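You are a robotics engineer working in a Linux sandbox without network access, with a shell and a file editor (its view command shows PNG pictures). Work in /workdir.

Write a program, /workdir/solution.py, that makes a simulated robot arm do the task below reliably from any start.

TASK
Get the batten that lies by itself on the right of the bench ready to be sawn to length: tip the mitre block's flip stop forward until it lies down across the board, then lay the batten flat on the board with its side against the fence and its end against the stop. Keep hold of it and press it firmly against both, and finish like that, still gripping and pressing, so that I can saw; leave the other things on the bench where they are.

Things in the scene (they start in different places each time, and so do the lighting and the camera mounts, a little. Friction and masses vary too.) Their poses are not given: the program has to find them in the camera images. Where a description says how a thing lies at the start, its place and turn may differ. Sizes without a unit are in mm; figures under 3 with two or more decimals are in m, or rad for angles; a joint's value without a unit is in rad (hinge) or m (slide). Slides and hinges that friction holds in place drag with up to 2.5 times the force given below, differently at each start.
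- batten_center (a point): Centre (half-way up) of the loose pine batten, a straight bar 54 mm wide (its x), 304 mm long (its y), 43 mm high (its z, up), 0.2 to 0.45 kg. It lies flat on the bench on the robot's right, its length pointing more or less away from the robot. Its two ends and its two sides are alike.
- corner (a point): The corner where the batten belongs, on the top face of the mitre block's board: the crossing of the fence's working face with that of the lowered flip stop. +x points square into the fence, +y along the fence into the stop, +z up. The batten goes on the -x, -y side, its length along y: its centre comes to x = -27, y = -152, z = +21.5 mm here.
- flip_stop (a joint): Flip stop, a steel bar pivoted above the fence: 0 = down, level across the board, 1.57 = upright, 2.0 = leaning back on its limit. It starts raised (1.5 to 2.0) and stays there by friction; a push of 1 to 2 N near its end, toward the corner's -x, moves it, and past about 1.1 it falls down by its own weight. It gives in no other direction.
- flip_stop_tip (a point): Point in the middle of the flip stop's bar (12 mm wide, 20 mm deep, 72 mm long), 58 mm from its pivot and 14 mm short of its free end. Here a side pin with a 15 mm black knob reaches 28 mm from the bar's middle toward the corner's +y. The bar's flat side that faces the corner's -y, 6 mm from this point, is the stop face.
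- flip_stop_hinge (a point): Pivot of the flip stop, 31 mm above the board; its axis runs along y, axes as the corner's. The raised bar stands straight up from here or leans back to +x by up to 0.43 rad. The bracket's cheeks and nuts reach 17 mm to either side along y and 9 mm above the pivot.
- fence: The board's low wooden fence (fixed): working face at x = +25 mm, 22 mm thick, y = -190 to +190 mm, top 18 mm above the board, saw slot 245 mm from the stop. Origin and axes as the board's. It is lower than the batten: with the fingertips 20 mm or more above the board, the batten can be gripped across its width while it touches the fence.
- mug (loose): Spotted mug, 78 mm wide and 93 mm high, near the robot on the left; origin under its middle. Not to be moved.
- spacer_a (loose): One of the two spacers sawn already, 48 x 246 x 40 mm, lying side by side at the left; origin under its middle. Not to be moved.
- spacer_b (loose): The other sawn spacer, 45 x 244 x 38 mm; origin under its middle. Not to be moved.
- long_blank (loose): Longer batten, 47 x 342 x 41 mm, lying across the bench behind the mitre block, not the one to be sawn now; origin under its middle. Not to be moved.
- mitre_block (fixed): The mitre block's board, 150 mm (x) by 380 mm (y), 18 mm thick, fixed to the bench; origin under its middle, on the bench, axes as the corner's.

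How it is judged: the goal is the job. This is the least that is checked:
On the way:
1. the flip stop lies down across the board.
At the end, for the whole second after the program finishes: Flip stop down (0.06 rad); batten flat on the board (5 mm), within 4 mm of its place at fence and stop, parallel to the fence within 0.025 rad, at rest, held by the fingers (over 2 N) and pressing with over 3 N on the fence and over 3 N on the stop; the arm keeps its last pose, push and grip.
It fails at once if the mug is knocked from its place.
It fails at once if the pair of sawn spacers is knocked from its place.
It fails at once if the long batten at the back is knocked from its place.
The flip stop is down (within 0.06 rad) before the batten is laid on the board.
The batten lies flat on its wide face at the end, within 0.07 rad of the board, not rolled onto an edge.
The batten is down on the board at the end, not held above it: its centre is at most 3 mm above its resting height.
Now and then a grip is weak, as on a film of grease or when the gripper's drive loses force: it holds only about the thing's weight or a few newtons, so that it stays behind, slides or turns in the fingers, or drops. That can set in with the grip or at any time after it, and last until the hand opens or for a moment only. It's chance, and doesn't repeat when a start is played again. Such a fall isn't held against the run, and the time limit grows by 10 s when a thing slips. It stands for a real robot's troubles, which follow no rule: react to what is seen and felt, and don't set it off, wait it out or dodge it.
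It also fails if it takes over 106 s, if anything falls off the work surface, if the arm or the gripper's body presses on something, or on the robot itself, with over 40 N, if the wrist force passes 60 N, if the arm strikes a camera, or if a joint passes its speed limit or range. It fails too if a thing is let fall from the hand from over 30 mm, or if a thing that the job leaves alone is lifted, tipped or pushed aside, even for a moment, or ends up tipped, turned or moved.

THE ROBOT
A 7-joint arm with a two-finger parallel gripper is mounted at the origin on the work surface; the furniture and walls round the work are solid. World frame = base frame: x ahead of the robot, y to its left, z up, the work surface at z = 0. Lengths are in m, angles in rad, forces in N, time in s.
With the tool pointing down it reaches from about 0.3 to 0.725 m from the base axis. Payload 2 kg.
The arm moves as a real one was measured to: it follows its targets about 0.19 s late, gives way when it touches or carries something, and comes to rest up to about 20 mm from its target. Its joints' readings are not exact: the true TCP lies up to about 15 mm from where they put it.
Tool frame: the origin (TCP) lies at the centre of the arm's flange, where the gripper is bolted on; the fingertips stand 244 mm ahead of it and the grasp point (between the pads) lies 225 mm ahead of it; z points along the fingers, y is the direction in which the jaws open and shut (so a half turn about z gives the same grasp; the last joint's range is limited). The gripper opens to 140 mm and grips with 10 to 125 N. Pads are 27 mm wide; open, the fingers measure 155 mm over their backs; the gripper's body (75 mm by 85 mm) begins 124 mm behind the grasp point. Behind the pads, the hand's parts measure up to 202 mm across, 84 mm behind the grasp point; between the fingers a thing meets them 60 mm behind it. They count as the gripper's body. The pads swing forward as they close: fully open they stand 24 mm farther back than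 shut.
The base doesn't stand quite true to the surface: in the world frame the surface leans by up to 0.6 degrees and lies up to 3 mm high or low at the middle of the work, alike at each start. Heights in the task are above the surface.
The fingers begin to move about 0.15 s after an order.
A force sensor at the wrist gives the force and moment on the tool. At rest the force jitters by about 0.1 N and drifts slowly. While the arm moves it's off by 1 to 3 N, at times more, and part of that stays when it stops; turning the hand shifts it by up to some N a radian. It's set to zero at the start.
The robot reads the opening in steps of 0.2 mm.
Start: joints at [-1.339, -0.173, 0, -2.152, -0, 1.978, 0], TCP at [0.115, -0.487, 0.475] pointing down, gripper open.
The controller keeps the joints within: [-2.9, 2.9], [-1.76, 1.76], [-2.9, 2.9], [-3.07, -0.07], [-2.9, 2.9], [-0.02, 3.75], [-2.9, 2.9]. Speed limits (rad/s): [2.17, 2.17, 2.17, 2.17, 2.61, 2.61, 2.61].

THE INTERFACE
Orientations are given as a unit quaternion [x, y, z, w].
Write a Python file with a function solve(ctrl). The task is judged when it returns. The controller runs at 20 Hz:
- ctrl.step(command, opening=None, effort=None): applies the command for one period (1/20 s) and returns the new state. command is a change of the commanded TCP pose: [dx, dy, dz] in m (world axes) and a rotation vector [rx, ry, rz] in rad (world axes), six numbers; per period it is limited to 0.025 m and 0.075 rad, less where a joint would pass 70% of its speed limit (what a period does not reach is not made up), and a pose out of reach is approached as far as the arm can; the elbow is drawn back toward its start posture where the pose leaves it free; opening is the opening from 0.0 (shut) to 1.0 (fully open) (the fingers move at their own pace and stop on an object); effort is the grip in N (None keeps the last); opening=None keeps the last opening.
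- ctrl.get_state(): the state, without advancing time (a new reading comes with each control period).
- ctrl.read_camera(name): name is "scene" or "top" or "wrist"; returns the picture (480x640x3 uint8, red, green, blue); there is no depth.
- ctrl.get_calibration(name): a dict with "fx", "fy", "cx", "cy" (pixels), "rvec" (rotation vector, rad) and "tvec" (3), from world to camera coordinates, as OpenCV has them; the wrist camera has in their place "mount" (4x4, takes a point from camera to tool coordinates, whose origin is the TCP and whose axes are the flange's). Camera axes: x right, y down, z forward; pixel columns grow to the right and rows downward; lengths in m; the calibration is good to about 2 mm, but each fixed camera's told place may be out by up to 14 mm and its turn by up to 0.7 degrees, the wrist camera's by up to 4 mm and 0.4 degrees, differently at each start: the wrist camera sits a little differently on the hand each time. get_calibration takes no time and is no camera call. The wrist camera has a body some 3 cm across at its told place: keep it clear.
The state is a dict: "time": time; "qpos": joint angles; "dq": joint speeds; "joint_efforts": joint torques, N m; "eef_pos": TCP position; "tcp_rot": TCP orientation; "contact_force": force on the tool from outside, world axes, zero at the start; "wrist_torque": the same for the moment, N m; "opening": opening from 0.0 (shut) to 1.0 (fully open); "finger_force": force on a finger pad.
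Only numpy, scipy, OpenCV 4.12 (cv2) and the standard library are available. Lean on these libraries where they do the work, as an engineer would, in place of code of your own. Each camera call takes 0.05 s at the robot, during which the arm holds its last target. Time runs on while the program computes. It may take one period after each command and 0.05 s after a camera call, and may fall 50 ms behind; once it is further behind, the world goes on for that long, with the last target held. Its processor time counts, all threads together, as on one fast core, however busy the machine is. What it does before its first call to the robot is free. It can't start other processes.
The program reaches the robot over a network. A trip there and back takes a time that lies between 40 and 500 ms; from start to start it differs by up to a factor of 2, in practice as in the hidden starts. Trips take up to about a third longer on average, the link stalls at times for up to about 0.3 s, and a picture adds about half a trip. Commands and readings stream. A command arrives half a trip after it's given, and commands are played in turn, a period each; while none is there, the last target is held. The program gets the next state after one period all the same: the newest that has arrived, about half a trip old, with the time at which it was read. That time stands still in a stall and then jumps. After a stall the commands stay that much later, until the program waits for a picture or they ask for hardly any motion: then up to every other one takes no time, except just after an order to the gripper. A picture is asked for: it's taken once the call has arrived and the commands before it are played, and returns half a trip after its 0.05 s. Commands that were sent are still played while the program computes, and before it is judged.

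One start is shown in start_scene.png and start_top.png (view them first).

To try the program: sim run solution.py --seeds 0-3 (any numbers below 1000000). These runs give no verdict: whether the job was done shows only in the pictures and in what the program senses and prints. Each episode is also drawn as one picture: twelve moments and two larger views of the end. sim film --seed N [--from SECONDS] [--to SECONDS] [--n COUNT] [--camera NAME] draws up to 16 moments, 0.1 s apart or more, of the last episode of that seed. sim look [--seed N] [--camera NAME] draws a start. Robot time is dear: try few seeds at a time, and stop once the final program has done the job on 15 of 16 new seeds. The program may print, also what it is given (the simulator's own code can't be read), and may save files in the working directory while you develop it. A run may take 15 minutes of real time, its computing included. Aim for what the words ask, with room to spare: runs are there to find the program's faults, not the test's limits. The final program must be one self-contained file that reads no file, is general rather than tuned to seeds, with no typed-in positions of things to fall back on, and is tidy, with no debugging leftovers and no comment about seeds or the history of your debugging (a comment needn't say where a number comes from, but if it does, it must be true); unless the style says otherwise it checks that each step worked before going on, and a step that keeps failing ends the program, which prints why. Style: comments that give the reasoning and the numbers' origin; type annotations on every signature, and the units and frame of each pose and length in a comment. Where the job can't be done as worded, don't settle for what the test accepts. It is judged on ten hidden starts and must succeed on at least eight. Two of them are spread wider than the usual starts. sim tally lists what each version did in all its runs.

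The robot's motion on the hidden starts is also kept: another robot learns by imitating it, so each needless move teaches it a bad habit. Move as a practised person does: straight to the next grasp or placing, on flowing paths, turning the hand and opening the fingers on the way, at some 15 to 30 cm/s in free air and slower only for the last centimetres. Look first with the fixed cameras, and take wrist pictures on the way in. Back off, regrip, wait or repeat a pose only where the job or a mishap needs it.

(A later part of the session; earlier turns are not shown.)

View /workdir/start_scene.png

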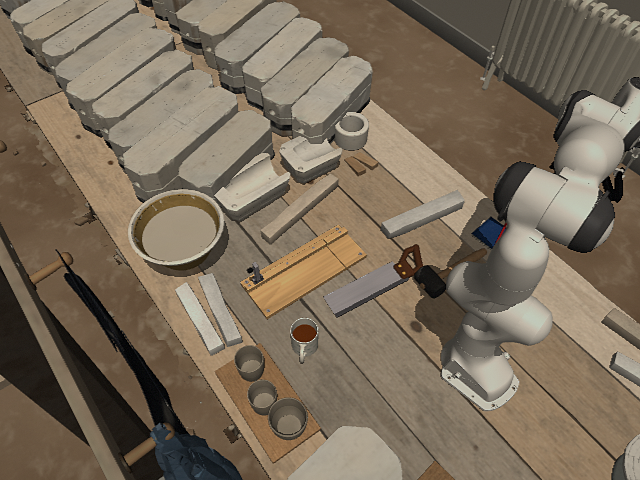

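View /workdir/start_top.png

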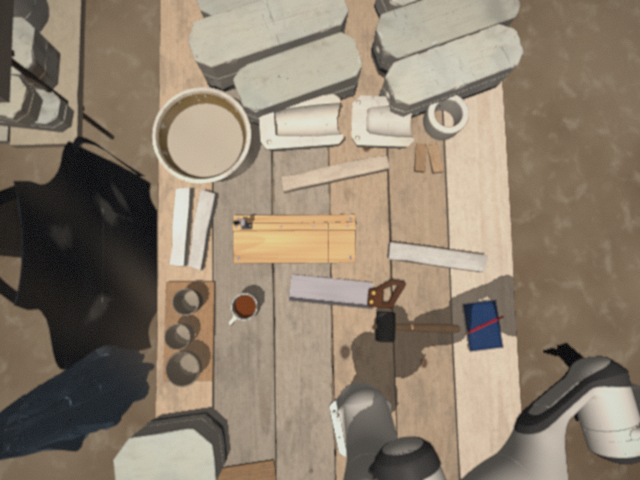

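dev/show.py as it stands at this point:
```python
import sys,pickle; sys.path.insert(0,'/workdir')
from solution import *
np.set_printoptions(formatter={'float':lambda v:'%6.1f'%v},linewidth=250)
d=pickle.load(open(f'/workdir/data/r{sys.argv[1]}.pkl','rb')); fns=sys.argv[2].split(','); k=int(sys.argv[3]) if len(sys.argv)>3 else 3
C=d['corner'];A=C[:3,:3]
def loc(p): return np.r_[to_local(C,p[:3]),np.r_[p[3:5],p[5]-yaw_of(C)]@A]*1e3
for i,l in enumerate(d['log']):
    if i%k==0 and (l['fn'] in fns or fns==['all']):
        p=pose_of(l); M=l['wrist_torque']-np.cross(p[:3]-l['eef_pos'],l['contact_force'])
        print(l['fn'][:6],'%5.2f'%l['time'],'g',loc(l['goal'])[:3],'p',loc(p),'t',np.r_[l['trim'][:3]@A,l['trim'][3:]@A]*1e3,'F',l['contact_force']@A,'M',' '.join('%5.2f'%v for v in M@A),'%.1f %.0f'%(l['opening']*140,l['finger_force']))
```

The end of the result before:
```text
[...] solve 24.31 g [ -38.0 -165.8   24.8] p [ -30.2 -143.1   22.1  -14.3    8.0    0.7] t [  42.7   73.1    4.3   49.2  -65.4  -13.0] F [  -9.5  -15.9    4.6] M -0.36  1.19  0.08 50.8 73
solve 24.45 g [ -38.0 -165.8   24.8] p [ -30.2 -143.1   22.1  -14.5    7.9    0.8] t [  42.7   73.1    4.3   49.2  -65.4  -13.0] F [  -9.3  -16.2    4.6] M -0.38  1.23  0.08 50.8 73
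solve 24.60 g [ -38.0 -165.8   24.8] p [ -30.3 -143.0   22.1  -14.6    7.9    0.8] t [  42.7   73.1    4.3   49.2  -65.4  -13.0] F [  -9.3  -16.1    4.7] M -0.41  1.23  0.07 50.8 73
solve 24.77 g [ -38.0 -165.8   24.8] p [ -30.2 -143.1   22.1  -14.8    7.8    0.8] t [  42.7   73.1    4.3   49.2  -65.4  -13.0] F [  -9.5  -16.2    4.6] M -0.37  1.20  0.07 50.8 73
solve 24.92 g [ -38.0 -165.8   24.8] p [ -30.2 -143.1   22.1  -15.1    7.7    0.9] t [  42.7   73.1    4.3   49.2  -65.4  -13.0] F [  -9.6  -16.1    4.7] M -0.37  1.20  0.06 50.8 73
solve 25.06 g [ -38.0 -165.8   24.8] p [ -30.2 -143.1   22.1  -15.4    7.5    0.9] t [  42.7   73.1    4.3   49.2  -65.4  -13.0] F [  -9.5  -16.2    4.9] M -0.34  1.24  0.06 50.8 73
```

```bash
cd /workdir; cat solution.py > dev/ex2.py; cat >> dev/ex2.py <<'E'
def probe(arm,corner):
    P=lambda *p: pose_at(corner,p)
    arm.glide([(P(-.04,0,.06),NEAR),(P(-.02,-.03,.06),NEAR),(P(-.02,-.03,.010),NEAR)])
    for i in range(15): arm.track(arm.goal)
    for p in arm.plan([(P(.035,-.03,.010),.04),(P(.0351,-.03,.010),.0001),(P(-.02,-.03,.012),.08),(P(-.03,-.03,.033),.08),(P(-.03,-.0299,.033),.0002),(P(-.03,.035,.033),.04),(P(-.03,.0351,.033),.0001)]): arm.track(p,axes=0.)
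def solve(ctrl):
    arm=Arm(ctrl); board,batten=survey(arm); corner=lower_stop(arm,locate_corner(arm,board)); probe(arm,corner)
E
cat dev/wrap.txt >> dev/ex2.py; sim run dev/ex2.py --seeds 1 | tee /tmp/o; python3 dev/show.py $(grep -o 'tag [0-9]*' /tmp/o | cut -c5-) probe,lower_stop 4
```

```text
seed 1: ran (20.12 s, 0.1 s of it while the program computed)
  peaks (forces smoothed over 0.04 s; joint_speed as a share of its limit): {'wrist_N': 17.49, 'joint_speed': 0.36}
  printed:
    board 0.75 [0.5615 0.068  0.0137] 0.15931748953182912
    stop 0.0001697025911938932 [-3.6948 -0.5128 14.7431] [ 0.5238  0.2084  0.0639 -0.0158  0.0095  0.1512]
    tag 14001 trip 0.20560000000000034
seed 1 drawn, picture: /workdir/pics/film_16_1.png
1 run
lower_  4.70 g [ -15.0  -38.2  201.6] p [ -10.9  -32.1  197.8   10.6  -10.0   10.3] t [   6.0    5.9    1.3    1.8    2.3   -9.6] F [  -0.2   -0.1   -0.1] M  0.02 -0.12 -0.01 140.0 0
lower_  4.92 g [  -0.2  -31.1  191.0] p [ -10.9  -31.2  198.4   10.2  -10.0   11.5] t [   4.5    3.8    2.5   -1.3    5.3  -12.7] F [   0.1    0.2    0.0] M -0.04 -0.03 -0.00 140.0 0
lower_  5.12 g [  37.0  -13.2  164.2] p [ -10.4  -32.1  198.4    8.3   -8.9    9.2] t [   3.2    1.9    3.5   -4.0    7.9  -15.6] F [  -0.2   -0.0    0.3] M -0.01 -0.06  0.00 103.1 0
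lower_  5.32 g [  68.6    2.1  135.5] p [  -0.6  -29.3  193.2   -3.2   -9.3    6.5] t [   3.2    1.5    3.5   -4.6    8.9  -16.4] F [  -1.3   -0.4    1.3] M  0.04 -0.24  0.01 53.1 0
lower_  5.52 g [  76.1    6.0  110.3] p [  27.2  -15.2  172.8  -10.0   -3.4    6.2] t [   3.6    1.6    3.1   -4.4    9.1  -16.6] F [  -0.1    0.3    1.6] M -0.03 -0.07  0.00 3.0 0
lower_  5.71 g [  73.8    6.0   87.9] p [  54.3   -0.0  140.5   -2.9   14.9    5.0] t [   4.4    1.9    2.4   -4.1    9.0  -16.8] F [   0.5    0.3   -0.9] M  0.00 -0.06  0.00 0.0 0
lower_  5.92 g [  60.5    6.0   76.8] p [  66.8    6.5  106.5    3.9   29.6    2.9] t [   5.6    2.0    1.9   -4.2    7.2  -17.1] F [   0.2    0.7   -0.5] M -0.14 -0.16 -0.00 0.0 0
lower_  6.09 g [  37.5    6.0   75.8] p [  70.6    6.4   88.3    0.9   30.0    1.6] t [   6.3    2.0    1.6   -4.5    3.9  -17.4] F [   0.8    0.4   -0.1] M -0.09 -0.01 -0.00 0.0 0
lower_  6.31 g [  13.5    6.0   75.8] p [  68.0    7.0   73.2   -5.5   25.3    6.0] t [   5.8    1.9    1.2   -4.2    0.2  -17.7] F [   0.8    0.1   -0.4] M  0.00 -0.03  0.00 0.0 0
lower_  6.51 g [  -9.6    6.0   72.6] p [  52.3    9.7   66.6   -4.8   25.0    5.8] t [   4.1    1.7    1.8   -3.7   -2.3  -18.4] F [   1.0   -0.2   -0.3] M  0.09  0.07  0.01 0.0 0
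lower_  6.69 g [ -28.9    6.0   62.8] p [  32.2   10.3   68.7   -6.3   19.7    2.5] t [   2.2    1.4    2.6   -3.2   -4.5  -18.8] F [   0.6   -0.2    0.5] M  0.07 -0.27 -0.00 -0.0 0
lower_  6.91 g [ -37.9    6.0   52.0] p [   7.2   10.0   68.7   -7.6   10.8   -2.5] t [  -0.1    0.9    3.1   -2.6   -5.9  -18.8] F [   0.9    0.3   -0.0] M  0.02 -0.27 -0.01 -0.0 0
lower_  7.12 g [ -40.2    6.0   43.1] p [ -18.4    8.4   60.3  -11.2   12.6   -4.7] t [  -2.5    0.5    3.2   -1.5   -7.2  -18.4] F [  -0.5    1.1    0.8] M -0.20 -0.26 -0.00 -0.0 0
lower_  7.29 g [ -40.9    6.0   39.1] p [ -33.3    6.4   50.6  -14.1   14.6   -5.6] t [  -4.2    0.3    3.1    0.7   -9.7  -17.5] F [  -0.4   -0.4    0.1] M  0.16 -0.16 -0.00 -0.0 0
lower_  7.50 g [ -41.0    6.0   37.9] p [ -40.0    4.6   41.0  -14.1   11.9   -8.2] t [  -4.7    0.4    3.1    4.1  -13.0  -16.0] F [  -3.7   -0.1   14.5] M  0.11  0.40  0.05 -0.0 8
probe  7.71 g [ -40.9    5.3   40.6] p [ -41.0    4.5   41.3  -12.3    3.7  -12.6] t [  -4.7    0.9    2.8    7.9  -15.6  -13.1] F [   0.4    0.3    3.8] M  0.04 -0.01  0.01 -0.0 2
probe  7.91 g [ -38.6   -0.6   52.5] p [ -41.1    4.6   41.3  -10.0   -2.2  -17.1] t [  -4.7    1.3    2.0   11.3  -16.0   -8.8] F [   0.4    0.1    3.5] M  0.09  0.00  0.01 -0.0 2
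probe  8.12 g [ -29.5  -15.6   59.2] p [ -41.4    4.3   41.5   -7.2   -3.8  -22.5] t [  -4.6    1.6    1.3   13.9  -15.1   -3.6] F [   0.0    0.4    0.4] M -0.01 -0.05 -0.00 0.0 0
probe  8.32 g [ -21.4  -27.9   50.5] p [ -38.4   -1.2   45.9   -2.7  -10.3  -20.4] t [  -4.4    1.5    2.2   14.9  -14.3    0.3] F [  -0.5    0.5   -0.2] M  0.00 -0.15  0.00 0.0 0
probe  8.51 g [ -20.0  -30.0   29.3] p [ -32.2  -16.0   51.6   -1.7  -20.4  -16.3] t [  -4.1    1.0    3.5   15.1  -12.3    2.9] F [  -0.1    0.1    0.6] M  0.01 -0.05  0.00 0.0 0
probe  8.72 g [ -20.0  -30.0   13.2] p [ -29.9  -31.0   50.1   -4.6  -18.3  -13.2] t [  -3.1    0.7    3.9   15.5   -9.3    5.0] F [   0.0   -0.2    0.6] M  0.03 -0.08 -0.00 0.0 0
probe  8.92 g [ -20.0  -30.0   10.0] p [ -31.9  -34.2   35.4   -4.3   -4.3  -10.8] t [  -1.9    1.1    3.0   16.1   -7.8    6.5] F [  -0.7    0.4    0.1] M -0.08 -0.24 -0.00 0.0 0
probe  9.11 g [ -20.0  -30.0   10.0] p [ -32.2  -34.0   17.3   -1.5    4.1   -9.0] t [   0.2    1.8    1.3   16.6   -7.7    8.2] F [  -0.2   -0.4   -0.3] M  0.12 -0.13 -0.00 0.0 0
probe  9.31 g [ -20.0  -30.0   10.0] p [ -32.3  -34.1    9.8   -1.7    7.6   -7.1] t [   3.8    3.0    0.5   17.0   -9.5   10.5] F [   0.0    0.6   -0.3] M -0.10 -0.07 -0.00 0.0 0
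probe  9.52 g [ -20.0  -30.0   10.0] p [ -29.6  -33.4   10.5   -2.1    4.4   -4.6] t [   7.2    4.1    0.5   17.6  -11.5   12.4] F [  -0.0    0.2    0.3] M -0.02 -0.10  0.00 0.0 0
probe  9.69 g [ -20.0  -30.0   10.0] p [ -26.7  -32.4   10.7   -1.7    1.9   -2.6] t [   9.8    5.0    0.3   18.2  -12.5   13.5] F [   0.4    0.3    0.4] M -0.04  0.02 -0.00 0.0 0
probe  9.91 g [ -19.1  -30.0   10.0] p [ -22.9  -31.0   10.3   -0.8   -0.6   -0.6] t [   9.8    5.0    0.3   18.2  -12.5   13.5] F [  -0.5    0.1    0.0] M  0.00 -0.19 -0.01 0.0 0
probe 10.11 g [ -13.9  -30.0   10.0] p [ -20.1  -30.1    9.9    0.0   -2.2    0.5] t [   9.8    5.0    0.3   18.2  -12.5   13.5] F [  -0.2    0.1    0.4] M  0.01 -0.13 -0.00 0.0 0
probe 10.29 g [  -6.0  -30.0   10.0] p [ -18.5  -29.9    9.7    0.2   -3.1    0.7] t [   9.8    5.0    0.3   18.2  -12.5   13.5] F [   0.3   -0.2    0.1] M  0.09  0.01 -0.00 0.0 0
probe 10.52 g [   2.0  -30.0   10.0] p [ -12.8  -29.9   10.2    1.0   -8.3    0.7] t [   9.8    5.0    0.3   18.2  -12.5   13.5] F [   0.1   -0.1    0.2] M  0.05 -0.03 -0.00 0.0 0
probe 10.72 g [  10.0  -30.0   10.0] p [  -4.4  -29.7   10.0    2.2  -13.5    0.6] t [   9.8    5.0    0.3   18.2  -12.5   13.5] F [  -4.8   -0.3    4.5] M  0.06  0.52  0.07 -0.0 3
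probe 10.90 g [  18.0  -30.0   10.0] p [  -4.4  -29.8    9.9    1.5   -2.8    1.4] t [   9.8    5.0    0.3   18.2  -12.5   13.5] F [  -5.3   -0.3    3.6] M -0.00  0.55  0.05 -0.0 3
probe 11.12 g [  26.0  -30.0   10.0] p [  -4.2  -30.0   10.0    0.0   12.4    1.4] t [   9.8    5.0    0.3   18.2  -12.5   13.5] F [  -8.1   -0.2    4.3] M -0.01  0.77  0.06 -0.0 4
probe 11.30 g [  32.7  -30.0   10.0] p [  -4.1  -30.1   10.1   -1.1   26.9    1.3] t [   9.8    5.0    0.3   18.2  -12.5   13.5] F [ -10.7   -0.5    5.2] M  0.02  0.92  0.06 -0.0 5
probe 11.51 g [  34.9  -30.0   10.0] p [  -3.9  -30.2   10.2   -2.3   43.7    1.2] t [   9.8    5.0    0.3   18.2  -12.5   13.5] F [ -12.8   -0.8    6.3] M  0.09  1.24  0.07 -0.0 7
probe 11.70 g [  35.0  -30.0   10.0] p [  -3.9  -30.4   10.3   -3.1   57.4    1.1] t [   9.8    5.0    0.3   18.2  -12.5   13.5] F [ -14.7   -0.8    7.2] M  0.06  1.31  0.07 -0.0 8
probe 11.90 g [  35.1  -30.0   10.0] p [  -3.9  -30.4   10.3   -3.6   64.9    1.0] t [   9.8    5.0    0.3   18.2  -12.5   13.5] F [ -15.1   -0.7    7.6] M  0.02  1.35  0.08 -0.0 8
probe 12.11 g [  35.1  -30.0   10.0] p [  -3.9  -30.5   10.3   -3.7   66.4    1.0] t [   9.8    5.0    0.3   18.2  -12.5   13.5] F [ -15.2   -1.1    7.5] M  0.10  1.32  0.08 -0.0 8
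probe 12.32 g [  32.4  -30.0   10.1] p [  -3.9  -30.4   10.3   -3.7   66.5    1.0] t [   9.8    5.0    0.3   18.2  -12.5   13.5] F [ -15.1   -0.9    7.5] M  0.06  1.33  0.07 -0.0 8
probe 12.51 g [  21.0  -30.0   10.5] p [  -3.9  -30.4   10.3   -3.6   66.6    1.0] t [   9.8    5.0    0.3   18.2  -12.5   13.5] F [ -15.0   -1.0    7.7] M  0.06  1.37  0.08 -0.0 8
probe 12.71 g [   5.1  -30.0   11.1] p [  -3.9  -30.4   10.3   -3.9   66.6    1.1] t [   9.8    5.0    0.3   18.2  -12.5   13.5] F [ -14.9   -1.4    8.5] M  0.05  1.36  0.07 -0.0 8
probe 12.91 g [ -10.5  -30.0   12.2] p [  -4.5  -30.4   10.2   -4.7   66.9    1.6] t [   9.8    5.0    0.3   18.2  -12.5   13.5] F [  -9.8   -1.2    6.8] M -0.01  0.87  0.06 -0.0 5
probe 13.11 g [ -22.3  -30.0   19.1] p [  -4.8  -30.2   10.1   -3.7   52.3    2.5] t [   9.8    5.0    0.3   18.2  -12.5   13.5] F [  -5.9   -1.0    6.2] M -0.11  0.49  0.05 -0.0 3
probe 13.31 g [ -28.4  -30.0   29.6] p [  -5.2  -29.7    9.5   -0.5   24.1    4.0] t [   9.8    5.0    0.3   18.2  -12.5   13.5] F [  -0.2   -0.2    0.7] M -0.06  0.02  0.01 -0.0 0
probe 13.52 g [ -30.0  -30.0   32.9] p [  -9.5  -27.9   10.8    0.9   10.5    8.4] t [   9.8    5.0    0.3   18.2  -12.5   13.5] F [   0.0    0.4   -0.4] M -0.06 -0.04  0.00 -0.0 0
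probe 13.71 g [ -30.0  -29.5   33.0] p [ -12.5  -27.1   20.8    2.1   -0.1   10.1] t [   9.8    5.0    0.3   18.2  -12.5   13.5] F [  -0.0    0.4   -0.2] M -0.05 -0.08  0.00 -0.0 0
probe 13.92 g [ -30.0  -25.6   33.0] p [ -14.2  -27.4   27.7    2.8   -7.9    9.8] t [   9.8    5.0    0.3   18.2  -12.5   13.5] F [  -0.1    0.5    0.0] M -0.07 -0.09 -0.01 -0.0 0
probe 14.11 g [ -30.0  -18.1   33.0] p [ -15.7  -27.4   27.5    2.5   -6.5   10.0] t [   9.8    5.0    0.3   18.2  -12.5   13.5] F [   0.2    0.0    0.0] M  0.01 -0.03 -0.00 -0.0 0
probe 14.30 g [ -30.0  -10.1   33.0] p [ -16.4  -24.5   27.3    3.1   -5.9   14.1] t [   9.8    5.0    0.3   18.2  -12.5   13.5] F [  -0.0   -0.1   -0.1] M  0.03 -0.07 -0.01 -0.0 0
probe 14.52 g [ -30.0   -2.1   33.0] p [ -17.7  -17.0   27.3    4.5   -5.6   25.2] t [   9.8    5.0    0.3   18.2  -12.5   13.5] F [  -0.1    0.4   -0.1] M -0.07 -0.11  0.00 -0.0 0
probe 14.70 g [ -30.0    5.9   33.0] p [ -19.0  -10.0   27.2    5.6   -5.3   35.2] t [   9.8    5.0    0.3   18.2  -12.5   13.5] F [   0.6    0.1    0.1] M  0.02  0.07  0.01 -0.0 0
probe 14.91 g [ -30.0   13.9   33.0] p [ -20.4   -2.6   27.2    5.6   -5.3   37.9] t [   9.8    5.0    0.3   18.2  -12.5   13.5] F [   1.4   -6.5    1.1] M -1.34 -0.33  0.06 0.0 5
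probe 15.12 g [ -30.0   21.9   33.0] p [ -20.5   -2.5   27.2    4.7   -5.4   32.1] t [   9.8    5.0    0.3   18.2  -12.5   13.5] F [  -0.0   -6.0    1.5] M -0.60 -0.17  0.01 0.0 3
probe 15.32 g [ -30.0   29.7   33.0] p [ -20.5   -2.2   27.3    3.8   -5.6   26.7] t [   9.8    5.0    0.3   18.2  -12.5   13.5] F [  -0.2   -9.0    2.4] M -0.88  0.01  0.03 -0.0 5
probe 15.52 g [ -30.0   34.3   33.0] p [ -20.4   -2.0   27.4   -2.3   -7.2   24.4] t [   9.8    5.0    0.3   18.2  -12.5   13.5] F [  -1.0  -12.1    3.5] M -1.09  0.10  0.05 0.0 6
probe 15.69 g [ -30.0   35.0   33.0] p [ -20.4   -1.9   27.5   -9.2   -8.6   23.4] t [   9.8    5.0    0.3   18.2  -12.5   13.5] F [  -0.8  -14.0    2.9] M -1.24  0.07  0.06 0.0 7
probe 15.91 g [ -30.0   35.0   33.0] p [ -20.4   -1.8   27.7  -14.4   -9.5   22.4] t [   9.8    5.0    0.3   18.2  -12.5   13.5] F [  -0.8  -14.3    2.5] M -1.40 -0.03  0.06 -0.0 7
probe 16.11 g [ -30.0   35.1   33.0] p [ -20.4   -1.8   27.7  -15.5   -9.7   22.1] t [   9.8    5.0    0.3   18.2  -12.5   13.5] F [  -1.0  -14.9    2.6] M -1.25 -0.09  0.06 -0.0 7
probe 16.32 g [ -30.0   35.1   33.0] p [ -20.4   -1.8   27.7  -16.1   -9.8   22.4] t [   9.8    5.0    0.3   18.2  -12.5   13.5] F [  -0.9  -14.4    2.6] M -1.34 -0.04  0.06 -0.0 7
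probe 16.51 g [ -30.0   35.1   33.0] p [ -20.4   -1.8   27.7  -16.6   -9.9   22.7] t [   9.8    5.0    0.3   18.2  -12.5   13.5] F [  -1.0  -14.6    2.6] M -1.27 -0.07  0.06 -0.0 7
probe 16.70 g [ -30.0   35.1   33.0] p [ -20.4   -1.8   27.7  -17.1  -10.0   22.9] t [   9.8    5.0    0.3   18.2  -12.5   13.5] F [  -1.2  -14.4    2.6] M -1.31 -0.11  0.06 -0.0 7
```

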